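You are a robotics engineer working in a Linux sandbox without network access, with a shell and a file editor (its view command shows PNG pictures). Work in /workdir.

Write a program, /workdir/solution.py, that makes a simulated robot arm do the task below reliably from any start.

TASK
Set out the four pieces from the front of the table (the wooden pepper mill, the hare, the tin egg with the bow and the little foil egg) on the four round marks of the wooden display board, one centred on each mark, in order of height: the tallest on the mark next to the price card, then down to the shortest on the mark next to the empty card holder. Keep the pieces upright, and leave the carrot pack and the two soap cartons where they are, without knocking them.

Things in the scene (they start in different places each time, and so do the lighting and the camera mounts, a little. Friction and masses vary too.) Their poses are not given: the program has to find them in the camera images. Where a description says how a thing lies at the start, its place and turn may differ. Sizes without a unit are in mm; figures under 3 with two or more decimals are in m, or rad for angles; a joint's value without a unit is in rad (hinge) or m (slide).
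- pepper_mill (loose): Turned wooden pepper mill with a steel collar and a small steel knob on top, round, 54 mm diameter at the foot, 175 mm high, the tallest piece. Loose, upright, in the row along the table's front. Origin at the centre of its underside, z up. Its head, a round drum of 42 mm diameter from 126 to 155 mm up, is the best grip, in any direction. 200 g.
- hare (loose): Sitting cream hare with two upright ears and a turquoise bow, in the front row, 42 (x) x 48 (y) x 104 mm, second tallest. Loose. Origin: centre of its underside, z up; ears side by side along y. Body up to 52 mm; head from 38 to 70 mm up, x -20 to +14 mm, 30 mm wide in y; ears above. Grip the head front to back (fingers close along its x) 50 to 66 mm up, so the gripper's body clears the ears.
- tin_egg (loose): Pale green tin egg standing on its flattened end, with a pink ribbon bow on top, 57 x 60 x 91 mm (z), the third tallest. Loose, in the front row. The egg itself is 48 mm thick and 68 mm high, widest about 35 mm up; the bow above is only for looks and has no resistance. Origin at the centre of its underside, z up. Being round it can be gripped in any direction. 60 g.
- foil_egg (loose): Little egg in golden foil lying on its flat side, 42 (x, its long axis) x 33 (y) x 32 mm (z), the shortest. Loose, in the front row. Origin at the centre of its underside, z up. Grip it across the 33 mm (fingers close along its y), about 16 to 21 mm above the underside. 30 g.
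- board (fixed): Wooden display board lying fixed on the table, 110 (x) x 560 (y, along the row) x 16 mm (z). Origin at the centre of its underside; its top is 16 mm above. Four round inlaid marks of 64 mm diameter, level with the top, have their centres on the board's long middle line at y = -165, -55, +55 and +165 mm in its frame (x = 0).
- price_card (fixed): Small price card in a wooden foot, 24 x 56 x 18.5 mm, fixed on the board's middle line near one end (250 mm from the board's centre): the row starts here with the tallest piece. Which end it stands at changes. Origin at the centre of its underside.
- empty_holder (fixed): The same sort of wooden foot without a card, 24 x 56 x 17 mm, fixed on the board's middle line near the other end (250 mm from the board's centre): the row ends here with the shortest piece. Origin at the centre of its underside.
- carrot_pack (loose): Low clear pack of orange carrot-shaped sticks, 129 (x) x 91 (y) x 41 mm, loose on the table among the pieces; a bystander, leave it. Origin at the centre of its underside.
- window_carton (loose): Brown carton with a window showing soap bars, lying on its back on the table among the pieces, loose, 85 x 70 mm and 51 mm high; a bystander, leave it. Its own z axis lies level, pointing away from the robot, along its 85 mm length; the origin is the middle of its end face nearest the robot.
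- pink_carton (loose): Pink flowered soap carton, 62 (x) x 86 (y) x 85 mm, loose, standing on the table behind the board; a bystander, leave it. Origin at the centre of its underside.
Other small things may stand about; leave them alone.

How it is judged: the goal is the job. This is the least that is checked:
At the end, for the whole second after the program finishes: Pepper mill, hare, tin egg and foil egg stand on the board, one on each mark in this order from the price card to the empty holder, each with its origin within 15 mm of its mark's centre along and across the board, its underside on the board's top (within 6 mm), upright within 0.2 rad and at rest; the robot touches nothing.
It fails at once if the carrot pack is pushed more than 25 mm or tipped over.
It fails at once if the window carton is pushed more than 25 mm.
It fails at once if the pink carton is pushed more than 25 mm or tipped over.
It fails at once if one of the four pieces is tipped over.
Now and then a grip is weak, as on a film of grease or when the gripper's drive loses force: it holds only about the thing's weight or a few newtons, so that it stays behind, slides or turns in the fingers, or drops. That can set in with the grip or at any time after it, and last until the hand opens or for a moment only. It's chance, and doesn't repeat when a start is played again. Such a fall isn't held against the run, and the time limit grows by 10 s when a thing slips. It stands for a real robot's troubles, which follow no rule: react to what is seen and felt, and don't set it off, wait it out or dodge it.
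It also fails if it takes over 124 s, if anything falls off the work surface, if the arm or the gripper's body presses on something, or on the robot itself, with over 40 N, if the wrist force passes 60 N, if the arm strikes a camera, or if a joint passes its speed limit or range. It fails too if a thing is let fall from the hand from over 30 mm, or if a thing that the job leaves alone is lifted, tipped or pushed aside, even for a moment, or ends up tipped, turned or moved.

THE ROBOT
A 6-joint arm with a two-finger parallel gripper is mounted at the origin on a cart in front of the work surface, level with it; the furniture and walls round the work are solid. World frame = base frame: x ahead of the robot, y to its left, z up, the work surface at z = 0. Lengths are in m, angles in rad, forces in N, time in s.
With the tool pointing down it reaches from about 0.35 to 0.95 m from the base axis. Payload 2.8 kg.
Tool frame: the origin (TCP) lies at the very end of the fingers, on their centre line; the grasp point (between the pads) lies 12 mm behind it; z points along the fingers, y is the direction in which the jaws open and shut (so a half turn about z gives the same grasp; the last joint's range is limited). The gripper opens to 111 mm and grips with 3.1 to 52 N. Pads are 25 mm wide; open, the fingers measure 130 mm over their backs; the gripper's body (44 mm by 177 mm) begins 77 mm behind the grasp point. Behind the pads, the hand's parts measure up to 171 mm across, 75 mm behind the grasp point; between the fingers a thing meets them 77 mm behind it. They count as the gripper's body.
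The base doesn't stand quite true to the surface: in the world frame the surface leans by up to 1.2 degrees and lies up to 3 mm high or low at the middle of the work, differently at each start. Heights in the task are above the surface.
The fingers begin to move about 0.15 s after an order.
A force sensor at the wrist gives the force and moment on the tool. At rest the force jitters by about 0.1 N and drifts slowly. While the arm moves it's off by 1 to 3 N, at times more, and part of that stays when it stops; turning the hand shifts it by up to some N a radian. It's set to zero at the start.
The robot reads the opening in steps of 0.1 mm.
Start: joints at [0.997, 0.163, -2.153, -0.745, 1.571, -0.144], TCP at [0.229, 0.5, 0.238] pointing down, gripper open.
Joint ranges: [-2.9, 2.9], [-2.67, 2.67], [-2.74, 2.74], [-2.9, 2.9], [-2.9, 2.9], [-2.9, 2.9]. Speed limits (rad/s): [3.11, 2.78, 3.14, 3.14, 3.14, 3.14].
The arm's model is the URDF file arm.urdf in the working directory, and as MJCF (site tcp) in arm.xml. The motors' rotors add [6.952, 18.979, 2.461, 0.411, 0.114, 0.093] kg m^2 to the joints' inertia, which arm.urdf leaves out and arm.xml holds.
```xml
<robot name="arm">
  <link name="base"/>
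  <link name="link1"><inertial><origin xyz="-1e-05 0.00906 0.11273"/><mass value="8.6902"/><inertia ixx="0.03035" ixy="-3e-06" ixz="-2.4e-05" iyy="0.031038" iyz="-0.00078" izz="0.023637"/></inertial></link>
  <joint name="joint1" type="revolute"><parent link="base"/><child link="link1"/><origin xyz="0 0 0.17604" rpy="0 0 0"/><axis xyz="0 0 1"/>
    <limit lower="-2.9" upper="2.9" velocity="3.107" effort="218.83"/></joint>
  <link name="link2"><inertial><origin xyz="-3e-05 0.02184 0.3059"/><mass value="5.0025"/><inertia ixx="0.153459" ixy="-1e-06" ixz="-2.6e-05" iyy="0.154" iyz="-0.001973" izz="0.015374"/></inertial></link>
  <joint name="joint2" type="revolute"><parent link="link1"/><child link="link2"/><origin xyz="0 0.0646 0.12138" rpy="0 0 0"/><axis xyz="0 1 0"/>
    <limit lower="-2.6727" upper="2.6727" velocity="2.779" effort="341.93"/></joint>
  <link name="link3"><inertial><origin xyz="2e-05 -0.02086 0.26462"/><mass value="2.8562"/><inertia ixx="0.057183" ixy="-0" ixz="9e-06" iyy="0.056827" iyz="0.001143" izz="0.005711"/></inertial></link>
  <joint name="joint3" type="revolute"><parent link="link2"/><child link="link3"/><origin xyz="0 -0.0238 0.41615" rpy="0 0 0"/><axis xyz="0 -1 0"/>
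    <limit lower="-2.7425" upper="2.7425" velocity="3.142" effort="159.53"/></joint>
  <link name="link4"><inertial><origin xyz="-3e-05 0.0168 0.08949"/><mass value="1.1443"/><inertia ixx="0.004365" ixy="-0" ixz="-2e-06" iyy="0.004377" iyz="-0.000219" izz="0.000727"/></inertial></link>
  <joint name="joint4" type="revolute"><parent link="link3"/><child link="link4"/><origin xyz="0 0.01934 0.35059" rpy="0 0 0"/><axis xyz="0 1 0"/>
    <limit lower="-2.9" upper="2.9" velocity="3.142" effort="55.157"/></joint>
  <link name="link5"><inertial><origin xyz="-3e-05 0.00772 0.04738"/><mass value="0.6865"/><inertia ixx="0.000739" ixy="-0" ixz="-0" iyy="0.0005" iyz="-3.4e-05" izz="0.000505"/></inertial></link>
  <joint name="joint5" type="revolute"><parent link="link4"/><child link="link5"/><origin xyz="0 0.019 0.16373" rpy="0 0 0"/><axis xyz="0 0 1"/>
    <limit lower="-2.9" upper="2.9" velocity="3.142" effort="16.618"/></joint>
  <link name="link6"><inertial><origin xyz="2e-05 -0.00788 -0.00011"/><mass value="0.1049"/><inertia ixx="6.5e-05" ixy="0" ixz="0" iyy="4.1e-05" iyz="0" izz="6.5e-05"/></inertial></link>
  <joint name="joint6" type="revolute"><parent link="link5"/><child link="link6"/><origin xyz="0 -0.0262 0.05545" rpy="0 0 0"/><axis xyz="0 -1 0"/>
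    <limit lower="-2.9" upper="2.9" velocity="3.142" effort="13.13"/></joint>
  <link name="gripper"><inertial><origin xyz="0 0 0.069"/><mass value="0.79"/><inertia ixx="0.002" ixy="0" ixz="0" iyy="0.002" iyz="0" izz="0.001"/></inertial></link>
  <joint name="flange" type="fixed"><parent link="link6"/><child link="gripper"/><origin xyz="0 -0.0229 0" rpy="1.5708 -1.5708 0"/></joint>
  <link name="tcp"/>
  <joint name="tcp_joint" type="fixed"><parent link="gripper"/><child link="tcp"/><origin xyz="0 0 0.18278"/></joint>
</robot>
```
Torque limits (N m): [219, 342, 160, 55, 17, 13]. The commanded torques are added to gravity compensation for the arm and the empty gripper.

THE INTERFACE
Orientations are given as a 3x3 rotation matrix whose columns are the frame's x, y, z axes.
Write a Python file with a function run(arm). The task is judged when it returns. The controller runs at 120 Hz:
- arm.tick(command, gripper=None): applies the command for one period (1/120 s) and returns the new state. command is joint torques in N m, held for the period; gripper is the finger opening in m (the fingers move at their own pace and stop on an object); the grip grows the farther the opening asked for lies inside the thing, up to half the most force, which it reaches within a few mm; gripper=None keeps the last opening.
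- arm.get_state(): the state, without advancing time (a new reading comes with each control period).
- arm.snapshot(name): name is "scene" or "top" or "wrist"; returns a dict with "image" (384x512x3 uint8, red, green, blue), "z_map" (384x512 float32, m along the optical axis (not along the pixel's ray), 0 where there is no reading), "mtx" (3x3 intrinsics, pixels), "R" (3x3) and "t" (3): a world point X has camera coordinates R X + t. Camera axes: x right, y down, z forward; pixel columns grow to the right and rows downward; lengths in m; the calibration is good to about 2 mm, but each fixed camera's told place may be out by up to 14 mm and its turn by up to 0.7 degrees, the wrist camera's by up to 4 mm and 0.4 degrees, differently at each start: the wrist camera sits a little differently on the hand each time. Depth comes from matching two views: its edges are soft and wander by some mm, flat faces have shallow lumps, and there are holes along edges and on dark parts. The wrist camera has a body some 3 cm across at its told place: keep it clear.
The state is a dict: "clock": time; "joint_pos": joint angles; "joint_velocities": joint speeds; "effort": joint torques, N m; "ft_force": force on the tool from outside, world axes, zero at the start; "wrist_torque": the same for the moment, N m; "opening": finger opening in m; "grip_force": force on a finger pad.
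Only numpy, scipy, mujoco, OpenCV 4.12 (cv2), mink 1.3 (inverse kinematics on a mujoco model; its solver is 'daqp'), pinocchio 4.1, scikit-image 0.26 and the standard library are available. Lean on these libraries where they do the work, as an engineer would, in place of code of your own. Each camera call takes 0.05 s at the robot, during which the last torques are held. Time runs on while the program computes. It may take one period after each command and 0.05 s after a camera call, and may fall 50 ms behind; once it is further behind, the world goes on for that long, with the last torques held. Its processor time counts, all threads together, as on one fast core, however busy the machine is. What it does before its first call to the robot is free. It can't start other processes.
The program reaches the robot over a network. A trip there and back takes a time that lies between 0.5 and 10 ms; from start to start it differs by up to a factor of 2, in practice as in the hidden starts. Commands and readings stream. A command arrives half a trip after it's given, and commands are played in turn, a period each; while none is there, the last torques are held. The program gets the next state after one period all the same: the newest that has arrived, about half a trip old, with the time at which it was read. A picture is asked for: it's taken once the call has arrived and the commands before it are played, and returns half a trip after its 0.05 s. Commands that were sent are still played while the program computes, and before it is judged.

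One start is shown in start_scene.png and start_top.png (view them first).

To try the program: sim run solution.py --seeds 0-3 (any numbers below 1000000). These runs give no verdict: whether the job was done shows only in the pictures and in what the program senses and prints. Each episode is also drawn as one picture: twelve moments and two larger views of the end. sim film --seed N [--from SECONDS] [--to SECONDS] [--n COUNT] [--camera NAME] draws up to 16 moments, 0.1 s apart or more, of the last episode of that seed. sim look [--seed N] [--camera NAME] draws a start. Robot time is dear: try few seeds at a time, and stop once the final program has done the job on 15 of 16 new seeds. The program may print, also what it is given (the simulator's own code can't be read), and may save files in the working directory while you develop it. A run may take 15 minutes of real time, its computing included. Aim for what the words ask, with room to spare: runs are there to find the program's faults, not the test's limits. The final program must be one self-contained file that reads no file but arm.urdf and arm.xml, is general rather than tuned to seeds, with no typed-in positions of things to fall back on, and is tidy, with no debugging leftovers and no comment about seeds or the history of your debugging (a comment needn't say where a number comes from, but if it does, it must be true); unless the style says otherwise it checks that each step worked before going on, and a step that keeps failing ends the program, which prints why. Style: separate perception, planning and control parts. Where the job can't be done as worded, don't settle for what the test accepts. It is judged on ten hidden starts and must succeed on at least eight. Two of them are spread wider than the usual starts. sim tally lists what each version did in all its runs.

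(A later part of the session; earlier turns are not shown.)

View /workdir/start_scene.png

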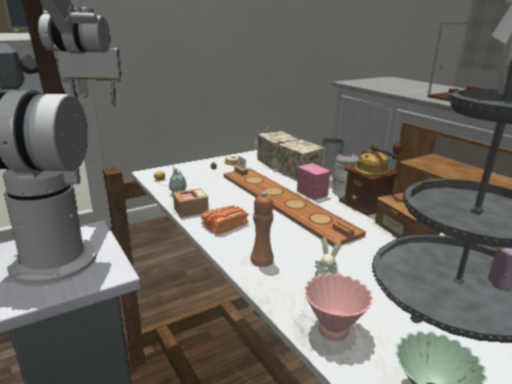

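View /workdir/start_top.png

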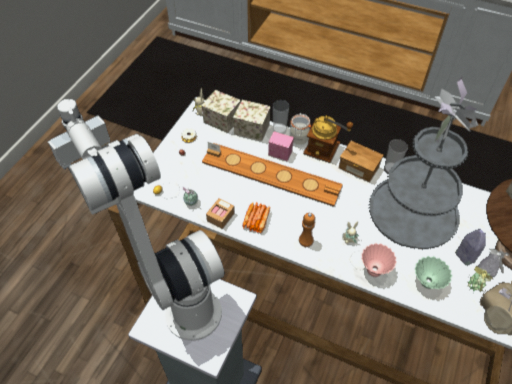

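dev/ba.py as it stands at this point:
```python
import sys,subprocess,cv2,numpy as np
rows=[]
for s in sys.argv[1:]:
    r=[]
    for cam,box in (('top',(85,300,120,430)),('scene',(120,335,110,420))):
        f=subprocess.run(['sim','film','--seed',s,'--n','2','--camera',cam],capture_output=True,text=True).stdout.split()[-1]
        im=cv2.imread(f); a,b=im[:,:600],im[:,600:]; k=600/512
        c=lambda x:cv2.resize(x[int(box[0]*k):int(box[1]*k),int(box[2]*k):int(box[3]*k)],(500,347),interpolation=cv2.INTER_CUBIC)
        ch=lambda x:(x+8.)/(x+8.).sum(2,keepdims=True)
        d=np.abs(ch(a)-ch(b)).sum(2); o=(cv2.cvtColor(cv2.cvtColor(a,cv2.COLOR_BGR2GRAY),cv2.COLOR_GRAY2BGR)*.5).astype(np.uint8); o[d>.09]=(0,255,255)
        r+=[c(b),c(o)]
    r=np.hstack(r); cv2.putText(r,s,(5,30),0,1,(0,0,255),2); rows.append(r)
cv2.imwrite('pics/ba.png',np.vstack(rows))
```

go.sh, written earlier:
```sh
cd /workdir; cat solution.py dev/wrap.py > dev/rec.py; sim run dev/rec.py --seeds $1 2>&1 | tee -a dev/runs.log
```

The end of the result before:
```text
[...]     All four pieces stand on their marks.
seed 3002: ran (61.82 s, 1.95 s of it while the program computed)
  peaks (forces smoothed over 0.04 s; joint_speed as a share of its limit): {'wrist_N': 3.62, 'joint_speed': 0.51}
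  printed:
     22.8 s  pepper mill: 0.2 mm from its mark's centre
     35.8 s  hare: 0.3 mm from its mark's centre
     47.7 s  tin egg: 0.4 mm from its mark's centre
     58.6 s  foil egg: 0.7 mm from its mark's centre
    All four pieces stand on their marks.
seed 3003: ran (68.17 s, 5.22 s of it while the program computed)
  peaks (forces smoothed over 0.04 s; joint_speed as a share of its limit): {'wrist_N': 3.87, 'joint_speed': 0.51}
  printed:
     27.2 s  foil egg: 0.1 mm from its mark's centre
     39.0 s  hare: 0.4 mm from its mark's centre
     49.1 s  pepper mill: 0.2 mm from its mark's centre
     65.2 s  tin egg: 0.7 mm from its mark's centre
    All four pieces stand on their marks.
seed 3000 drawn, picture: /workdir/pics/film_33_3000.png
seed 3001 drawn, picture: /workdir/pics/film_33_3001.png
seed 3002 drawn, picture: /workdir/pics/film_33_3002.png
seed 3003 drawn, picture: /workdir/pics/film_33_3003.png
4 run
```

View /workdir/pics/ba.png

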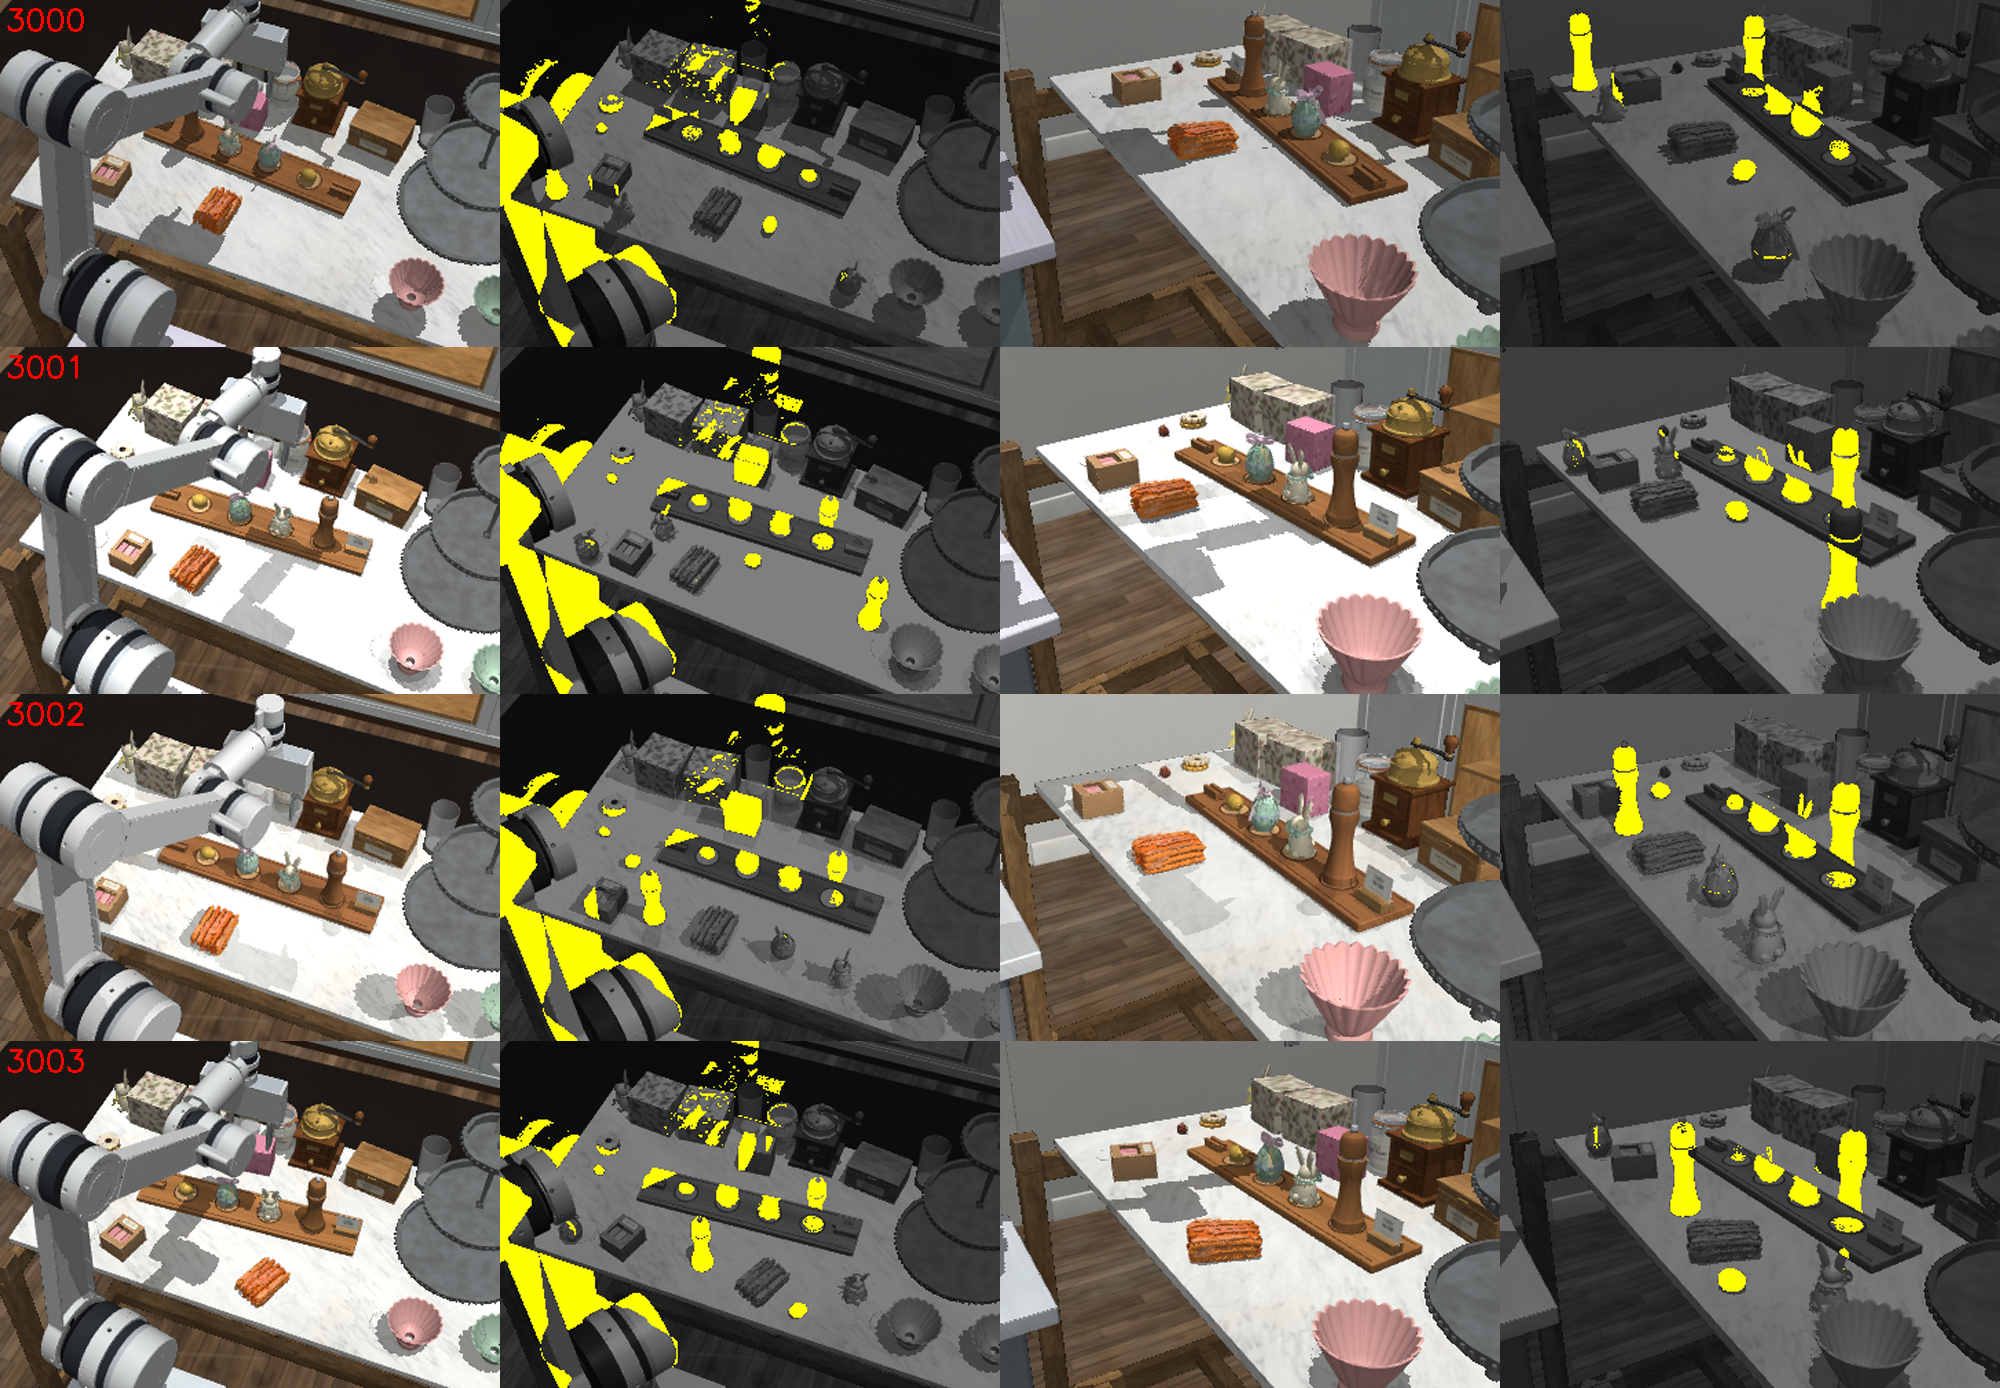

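```bash
cd /workdir; sim run solution.py --seeds 3004-3007 | tee -a dev/final3.log; python dev/ba.py 3004 3005 3006 3007
```

View /workdir/pics/ba.png

```text
seed 3004: ran (70.88 s, 2.79 s of it while the program computed)
  peaks (forces smoothed over 0.04 s; joint_speed as a share of its limit): {'wrist_N': 3.99, 'joint_speed': 0.51}
  printed:
     22.7 s  pepper mill: 0.1 mm from its mark's centre
     30.2 s  tin egg: the grip is weak
     43.9 s  tin egg: 0.6 mm from its mark's centre
     56.0 s  hare: 0.1 mm from its mark's centre
     68.1 s  foil egg: 0.2 mm from its mark's centre
    All four pieces stand on their marks.
seed 3005: ran (69.89 s, 5.9 s of it while the program computed)
  peaks (forces smoothed over 0.04 s; joint_speed as a share of its limit): {'wrist_N': 3.59, 'joint_speed': 0.51}
  printed:
     27.0 s  hare: 0.3 mm from its mark's centre
     41.9 s  pepper mill: 0.1 mm from its mark's centre
     55.2 s  tin egg: 0.7 mm from its mark's centre
     66.8 s  foil egg: 0.7 mm from its mark's centre
    All four pieces stand on their marks.
seed 3006: ran (74.93 s, 6.32 s of it while the program computed)
  peaks (forces smoothed over 0.04 s; joint_speed as a share of its limit): {'wrist_N': 3.66, 'joint_speed': 0.51}
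  printed:
     28.5 s  foil egg: 0.6 mm from its mark's centre
     34.5 s  hare: the grip is weak
     45.5 s  hare: 0.4 mm from its mark's centre
     59.3 s  pepper mill: 0.2 mm from its mark's centre
     72.0 s  tin egg: 0.8 mm from its mark's centre
    All four pieces stand on their marks.
seed 3007: ran (67.65 s, 5.64 s of it while the program computed)
  peaks (forces smoothed over 0.04 s; joint_speed as a share of its limit): {'wrist_N': 3.56, 'joint_speed': 0.51}
  printed:
     23.8 s  hare: 0.4 mm from its mark's centre
     34.9 s  pepper mill: 0.4 mm from its mark's centre
     41.9 s  tin egg: the grip is weak
     52.1 s  tin egg: 0.6 mm from its mark's centre
     64.9 s  foil egg: 0.4 mm from its mark's centre
    All four pieces stand on their marks.
seed 3004 drawn, picture: /workdir/pics/film_37_3004.png
seed 3005 drawn, picture: /workdir/pics/film_37_3005.png
seed 3006 drawn, picture: /workdir/pics/film_37_3006.png
seed 3007 drawn, picture: /workdir/pics/film_37_3007.png
4 run
```

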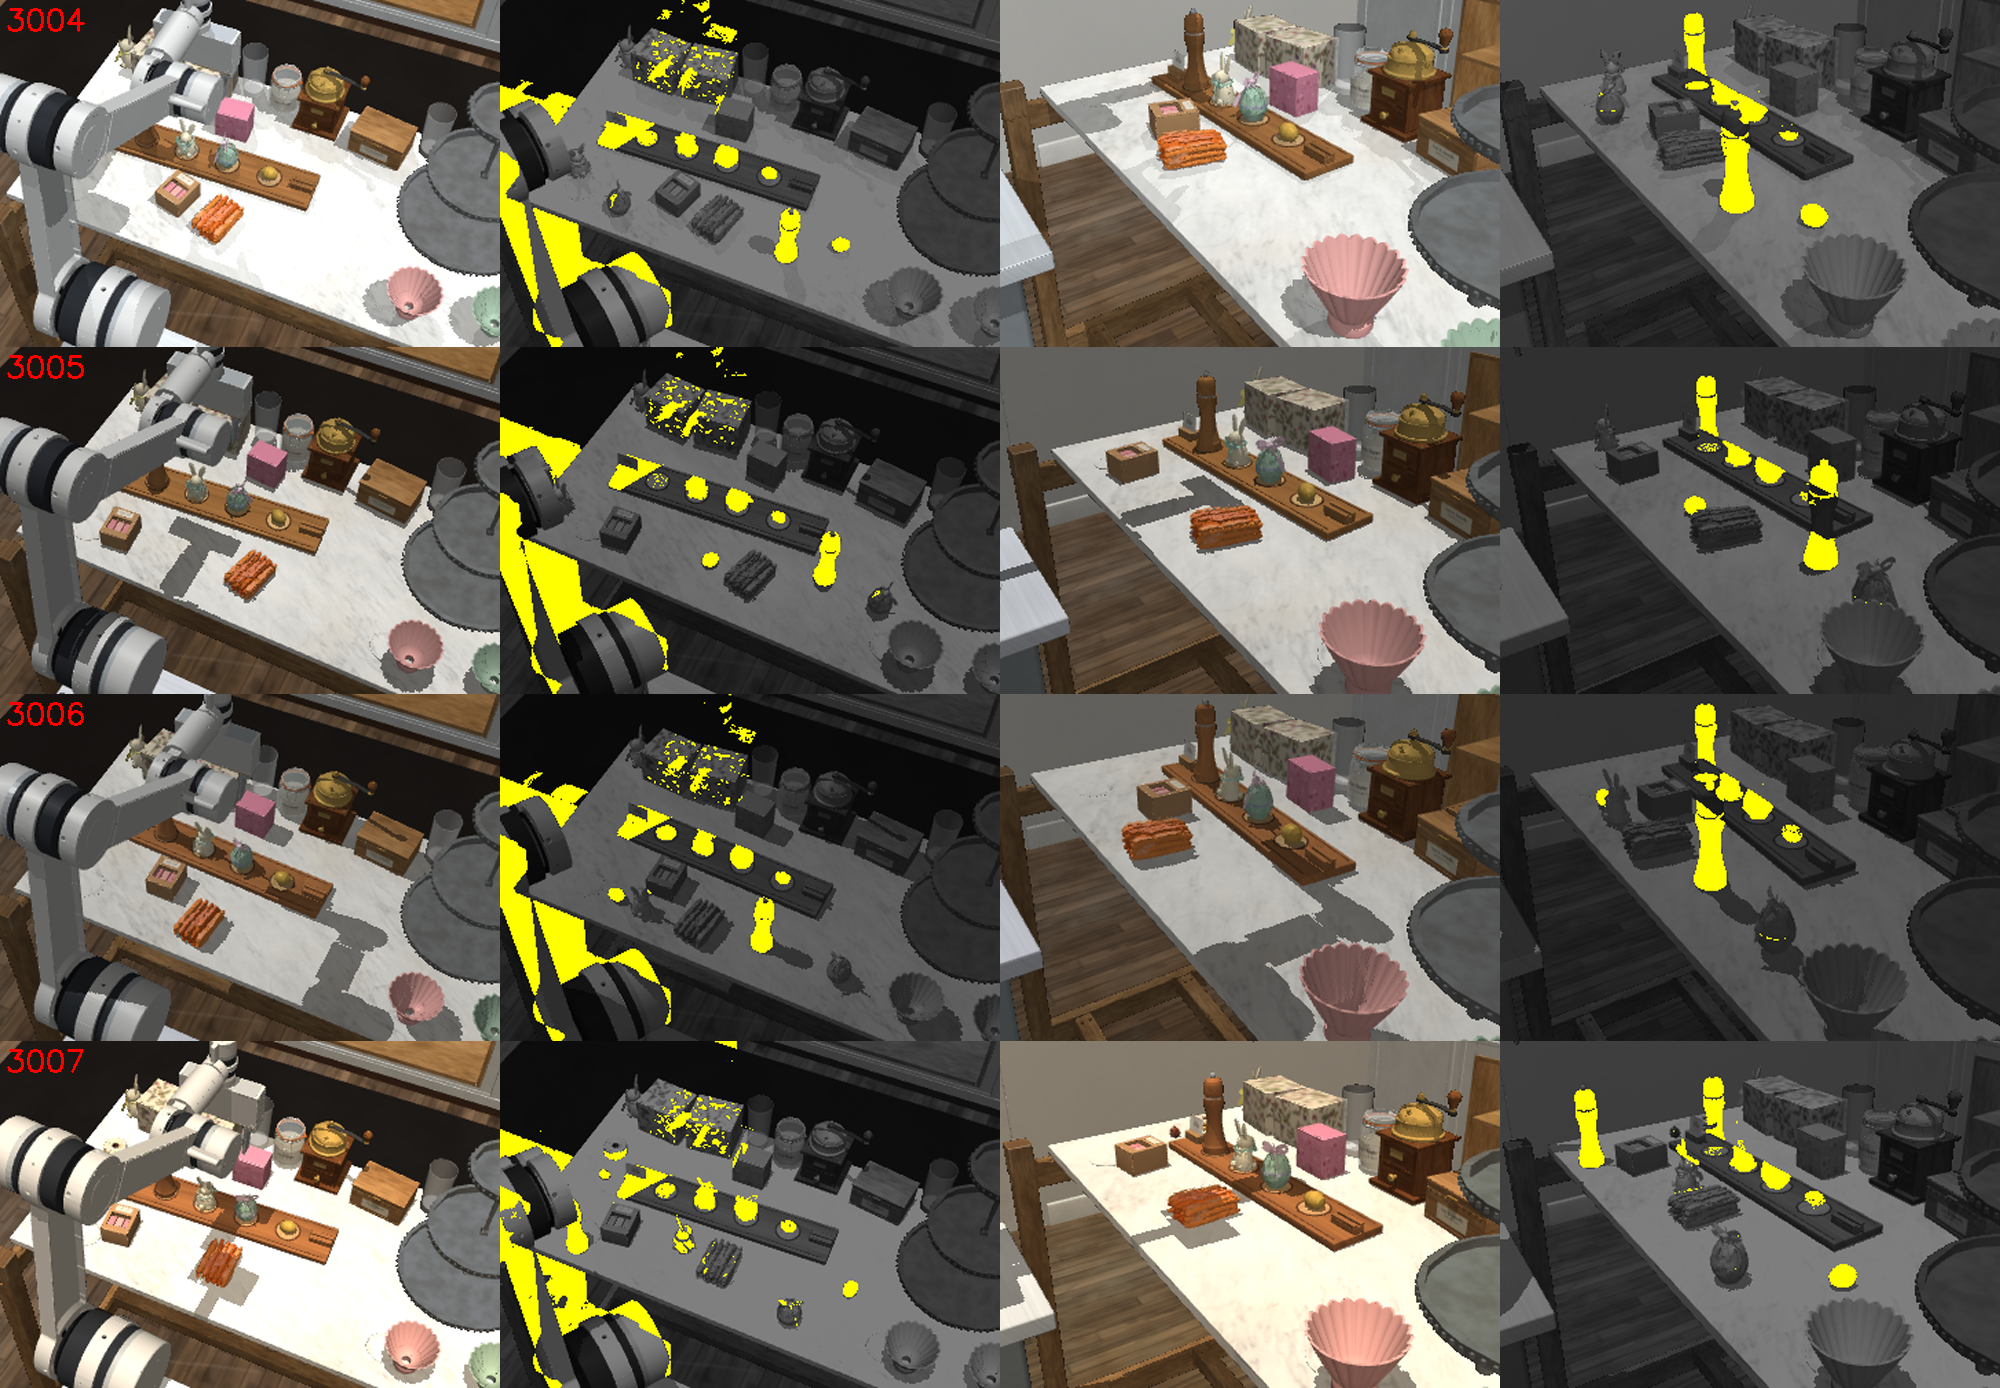

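```bash
cd /workdir; f=$(sim film --seed 3007 --n 2 --camera top | awk '{print $2}'); python - $f <<'E'
import cv2,numpy as np,sys
im=cv2.imread(sys.argv[1]); a,b=im[:,:600],im[:,600:]
c=lambda x:x[225:300,258:343]
m=lambda x:c(x)[...,2].astype(int)>1.4*c(x)[...,0]+10
print('outline pixels that differ',(m(a)!=m(b))[20:].sum(),'of',m(a)[20:].sum())
cv2.imwrite('pics/z.png',cv2.resize(np.hstack([c(a),c(b)]),None,fx=8,fy=8,interpolation=0))
E
sim run solution.py --seeds 3008-3011 | tee -a dev/final3.log; python dev/ba.py 3008 3009 3010 3011
```

View /workdir/pics/z.png

View /workdir/pics/ba.png

```text
outline pixels that differ 2 of 921
seed 3008: ran (66.18 s, 5.12 s of it while the program computed)
  peaks (forces smoothed over 0.04 s; joint_speed as a share of its limit): {'wrist_N': 3.61, 'joint_speed': 0.51}
  printed:
     25.4 s  hare: 0.7 mm from its mark's centre
     34.1 s  pepper mill: 0.3 mm from its mark's centre
     47.2 s  foil egg: 0.1 mm from its mark's centre
     63.2 s  tin egg: 0.6 mm from its mark's centre
    All four pieces stand on their marks.
seed 3009: ran (64.9 s, 2.77 s of it while the program computed)
  peaks (forces smoothed over 0.04 s; joint_speed as a share of its limit): {'wrist_N': 3.87, 'joint_speed': 0.51}
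  printed:
     17.9 s  tin egg: the grip is weak
     27.6 s  tin egg: 0.4 mm from its mark's centre
     39.9 s  pepper mill: 0.2 mm from its mark's centre
     51.0 s  hare: 0.4 mm from its mark's centre
     62.0 s  foil egg: 0.5 mm from its mark's centre
    All four pieces stand on their marks.
seed 3010: ran (79.8 s, 6.26 s of it while the program computed)
  peaks (forces smoothed over 0.04 s; joint_speed as a share of its limit): {'wrist_N': 3.28, 'joint_speed': 0.51}
  printed:
     26.4 s  pepper mill: 0.3 mm from its mark's centre
     33.7 s  tin egg: the grip is weak
     38.8 s  tin egg: the grip is weak
     55.0 s  tin egg: 0.9 mm from its mark's centre
     65.9 s  hare: 0.1 mm from its mark's centre
     76.8 s  foil egg: 0.7 mm from its mark's centre
    All four pieces stand on their marks.
seed 3011: ran (61.53 s, 2.11 s of it while the program computed)
  peaks (forces smoothed over 0.04 s; joint_speed as a share of its limit): {'wrist_N': 3.35, 'joint_speed': 0.51}
  printed:
     20.9 s  pepper mill: 0.2 mm from its mark's centre
     34.3 s  hare: 0.6 mm from its mark's centre
     47.8 s  tin egg: 0.6 mm from its mark's centre
     58.7 s  foil egg: 0.5 mm from its mark's centre
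    All four pieces stand on their marks.
seed 3008 drawn, picture: /workdir/pics/film_41_3008.png
seed 3009 drawn, picture: /workdir/pics/film_41_3009.png
seed 3010 drawn, picture: /workdir/pics/film_41_3010.png
seed 3011 drawn, picture: /workdir/pics/film_41_3011.png
4 run
```

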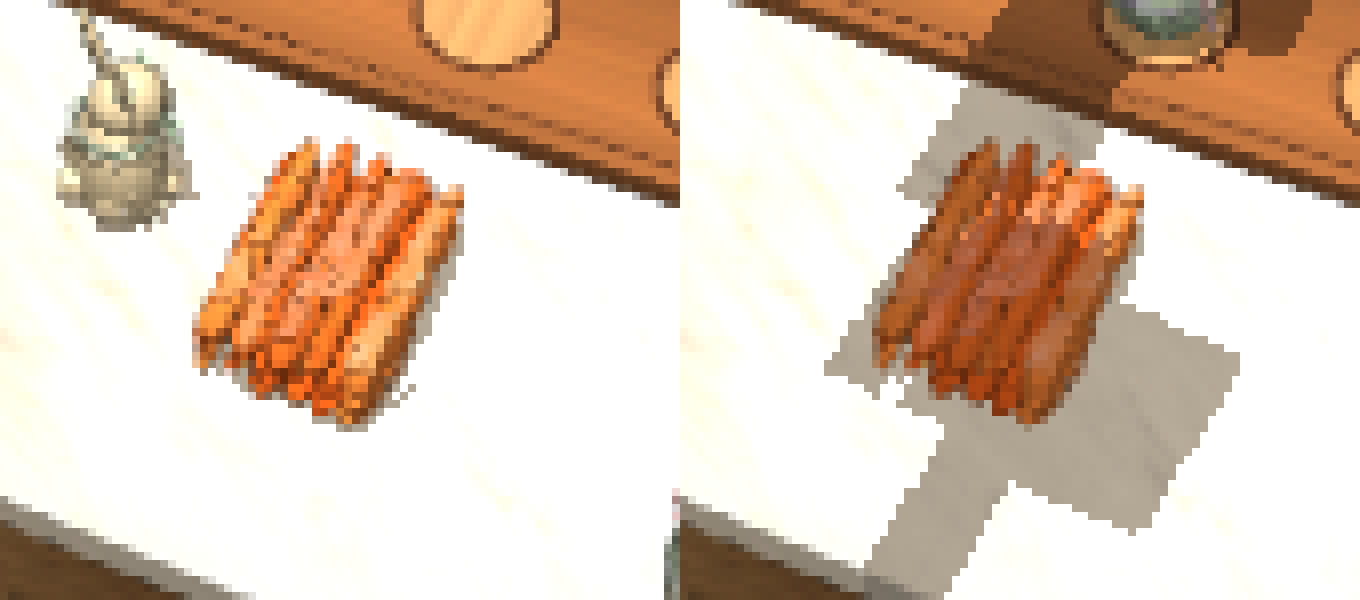

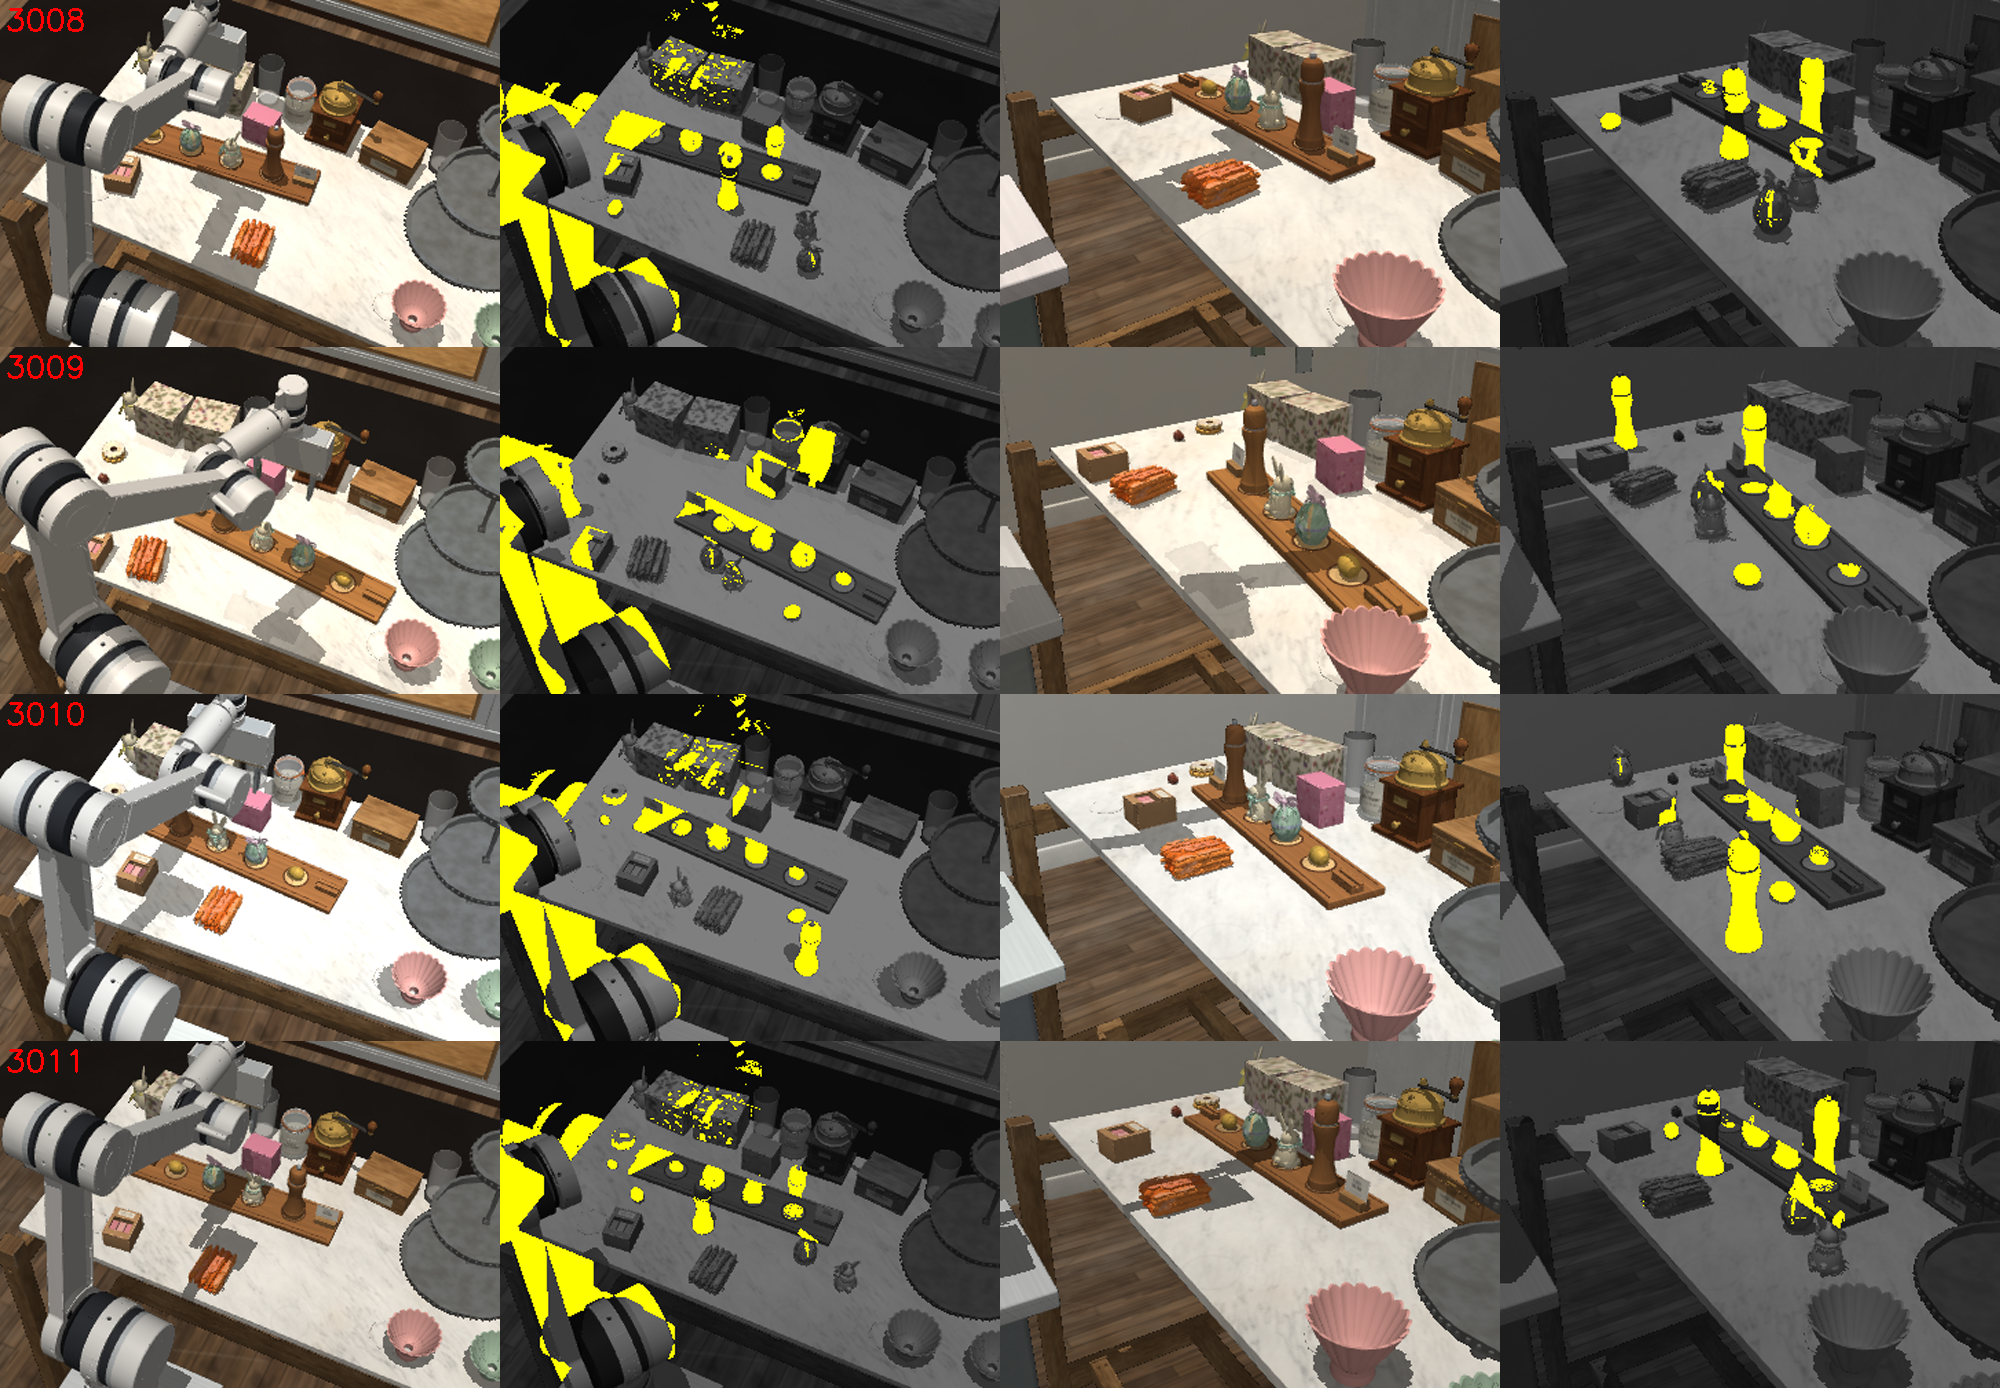

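```bash
cd /workdir; sim run solution.py --seeds 3012-3015 | tee -a dev/final3.log; python dev/ba.py 3012 3013 3014 3015; bash dev/go.sh 3010
```

View /workdir/pics/ba.png

```text
seed 3012: ran (69.46 s, 5.88 s of it while the program computed)
  peaks (forces smoothed over 0.04 s; joint_speed as a share of its limit): {'wrist_N': 3.78, 'joint_speed': 0.51}
  printed:
     30.4 s  pepper mill: 0.3 mm from its mark's centre
     42.2 s  tin egg: 0.2 mm from its mark's centre
     53.7 s  foil egg: 0.3 mm from its mark's centre
     66.4 s  hare: 0.7 mm from its mark's centre
    All four pieces stand on their marks.
seed 3013: ran (64.27 s, 5.47 s of it while the program computed)
  peaks (forces smoothed over 0.04 s; joint_speed as a share of its limit): {'wrist_N': 3.33, 'joint_speed': 0.51}
  printed:
     23.2 s  pepper mill: 0.4 mm from its mark's centre
     38.9 s  hare: 0.4 mm from its mark's centre
     50.9 s  tin egg: 0.5 mm from its mark's centre
     61.6 s  foil egg: 0.6 mm from its mark's centre
    All four pieces stand on their marks.
seed 3014: ran (66.91 s, 5.68 s of it while the program computed)
  peaks (forces smoothed over 0.04 s; joint_speed as a share of its limit): {'wrist_N': 3.48, 'joint_speed': 0.51}
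  printed:
     25.2 s  tin egg: 0.4 mm from its mark's centre
     36.0 s  pepper mill: 1.1 mm from its mark's centre
     53.0 s  hare: 0.5 mm from its mark's centre
     63.8 s  foil egg: 0.7 mm from its mark's centre
    All four pieces stand on their marks.
seed 3015: ran (64.76 s, 5.43 s of it while the program computed)
  peaks (forces smoothed over 0.04 s; joint_speed as a share of its limit): {'wrist_N': 3.48, 'joint_speed': 0.51}
  printed:
     23.0 s  pepper mill: 0.2 mm from its mark's centre
     35.9 s  hare: 0.4 mm from its mark's centre
     50.6 s  tin egg: 0.8 mm from its mark's centre
     62.0 s  foil egg: 0.5 mm from its mark's centre
    All four pieces stand on their marks.
seed 3012 drawn, picture: /workdir/pics/film_45_3012.png
seed 3013 drawn, picture: /workdir/pics/film_45_3013.png
seed 3014 drawn, picture: /workdir/pics/film_45_3014.png
seed 3015 drawn, picture: /workdir/pics/film_45_3015.png
4 run
seed 3010: ran (69.76 s, 6.0 s of it while the program computed)
  peaks (forces smoothed over 0.04 s; joint_speed as a share of its limit): {'wrist_N': 3.98, 'joint_speed': 0.51}
  printed:
     26.5 s  pepper mill: 0.4 mm from its mark's centre
     44.9 s  tin egg: 1.1 mm from its mark's centre
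     55.9 s  hare: 0.7 mm from its mark's centre
     66.8 s  foil egg: 0.9 mm from its mark's centre
    All four pieces stand on their marks.
    /workdir/data/r_1799222039731.pkl
seed 3010 drawn, picture: /workdir/pics/film_46_3010.png
1 run
```

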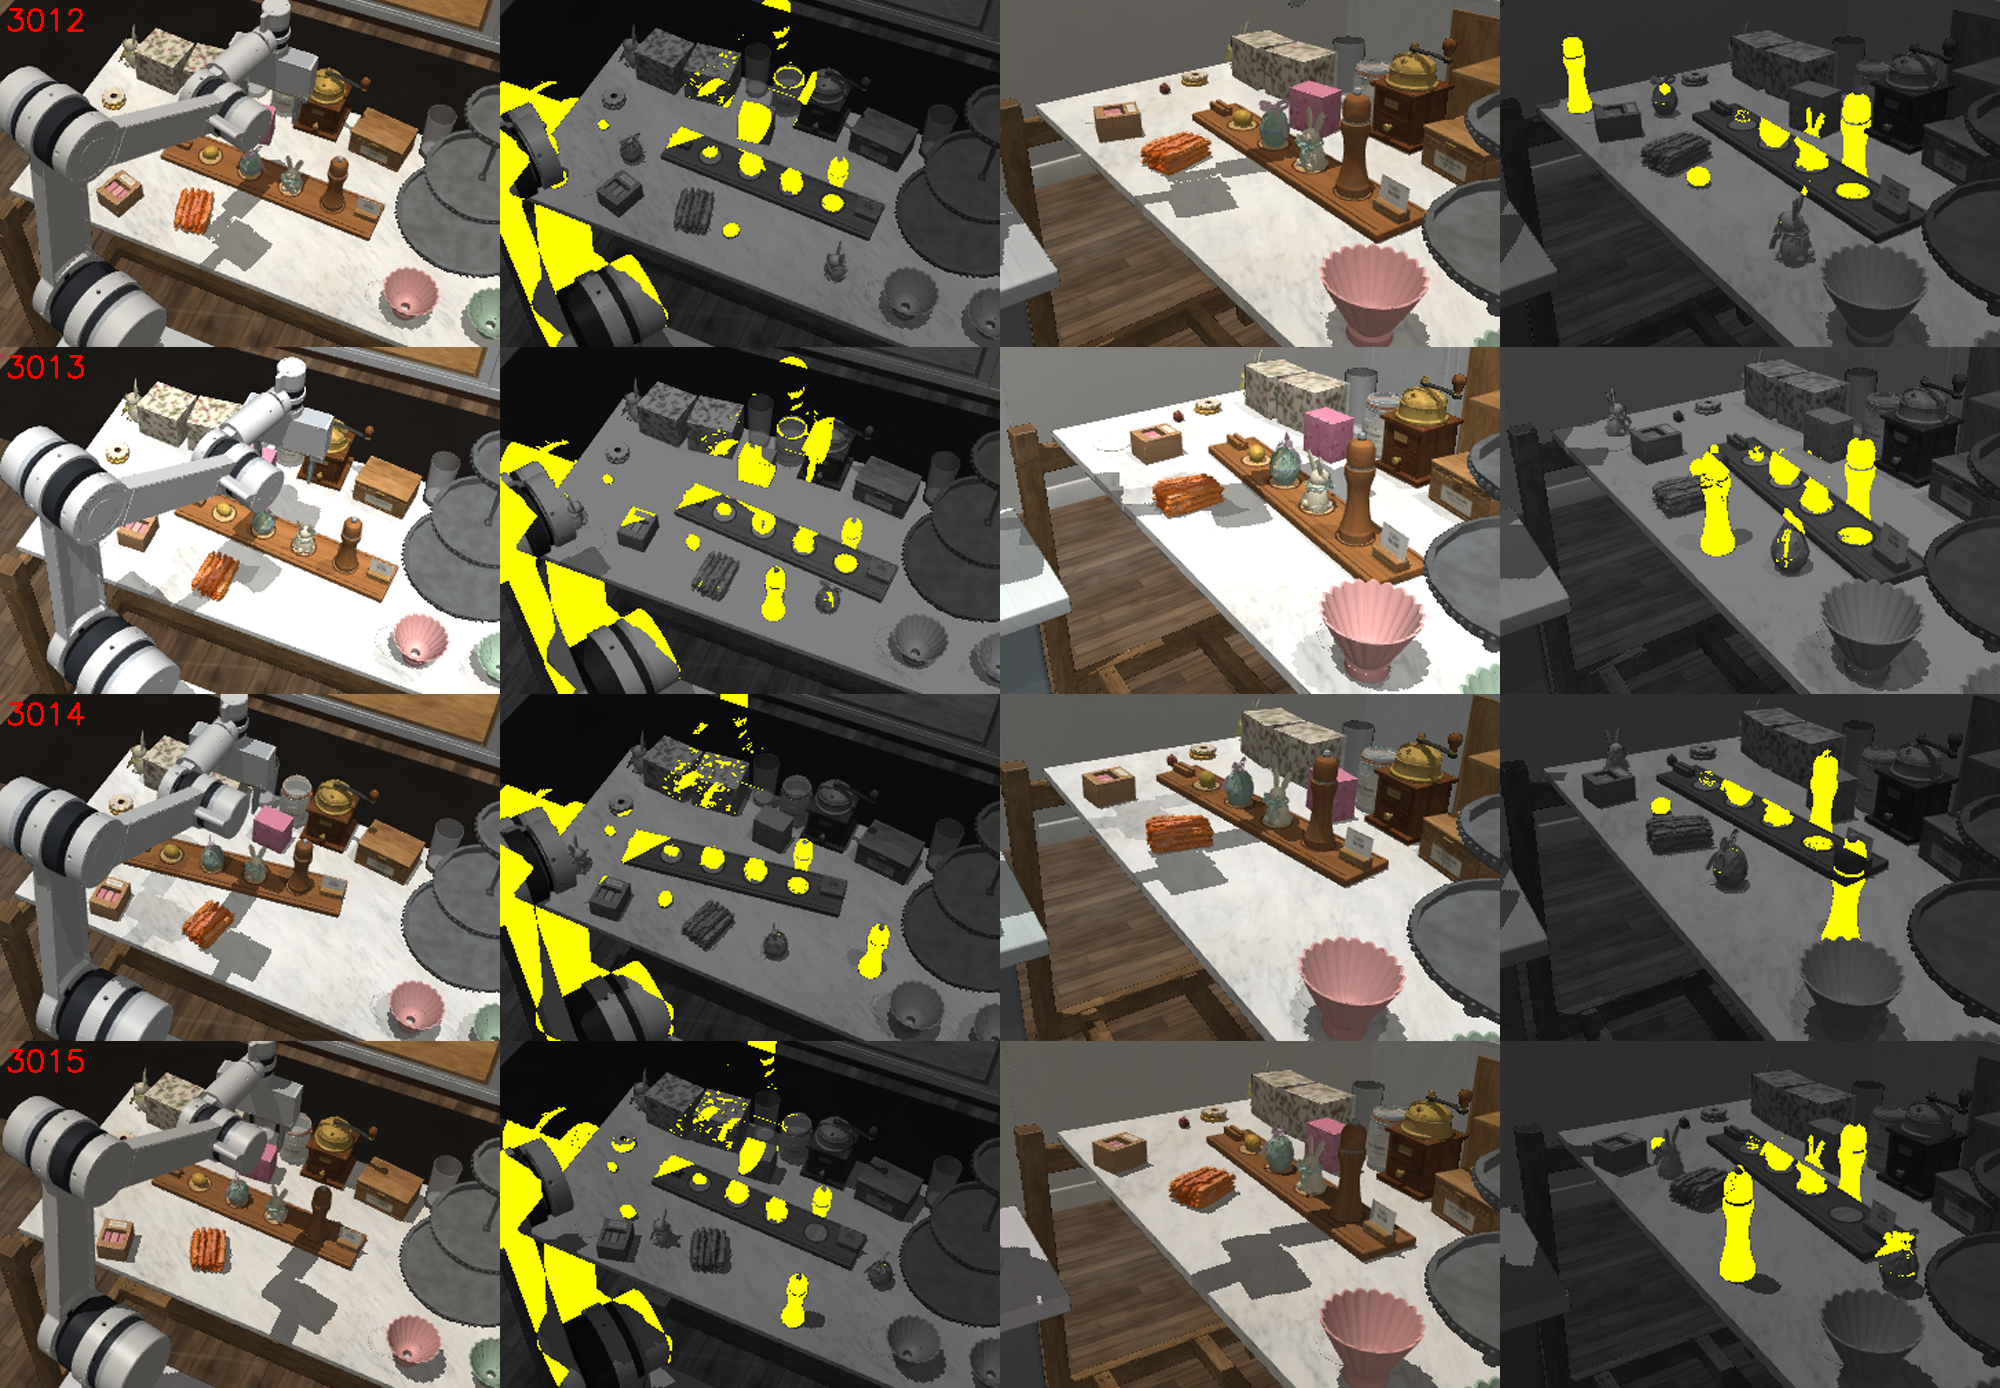

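```bash
cd /workdir && md5sum solution.py && wc -l solution.py && sim tally
```

```text
5d414833598a3fd0ecbc3a4c3b32fc97  solution.py
1154 solution.py
versions 1-2: 3 runs
version 3, dev/rec.py: 1 runs, on seeds 0; peak wrist force 3 N, highest fall 0 mm, largest shift of a thing to be left alone 0 mm
version 4, dev/rec.py: 4 runs, on seeds 10-11,13,16; peak wrist force 4 N, highest fall 0 mm, largest shift of a thing to be left alone 0 mm
version 5, dev/rec_fault.py: 3 runs, on seeds 1,5,7; peak wrist force 3 N, highest fall 49 mm, largest shift of a thing to be left alone 6 mm
version 6, dev/rec_fault.py: 3 runs, on seeds 5,7,12; peak wrist force 5 N, highest fall 14 mm, largest shift of a thing to be left alone 0 mm
version 7, dev/rec.py: 4 runs, on seeds 127,130,156,184; peak wrist force 4 N, highest fall 0 mm, largest shift of a thing to be left alone 0 mm
version 8, dev/rec_cross.py: 1 runs, on seeds 6; peak wrist force 3 N, highest fall 0 mm, largest shift of a thing to be left alone 0 mm
version 9, dev/rec_cross.py: 1 runs, on seeds 6; peak wrist force 4 N, highest fall 0 mm, largest shift of a thing to be left alone 0 mm
version 10, solution.py: 4 runs, on seeds 1000-1003; peak wrist force 4 N, highest fall 0 mm, largest shift of a thing to be left alone 12 mm
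version 11, solution.py: 4 runs, on seeds 1000,2000-2002; peak wrist force 4 N, highest fall 0 mm, largest shift of a thing to be left alone 0 mm
version 12, dev/rec.py: 1 runs, on seeds 2000; peak wrist force 3 N, highest fall 0 mm, largest shift of a thing to be left alone 0 mm
version 13, solution.py as it stands: 16 runs, on seeds 3000-3015; peak wrist force 4 N, highest fall 0 mm, largest shift of a thing to be left alone 0 mm
version 14, dev/rec.py: 1 runs, on seeds 3010; peak wrist force 4 N, highest fall 0 mm, largest shift of a thing to be left alone 0 mm
```

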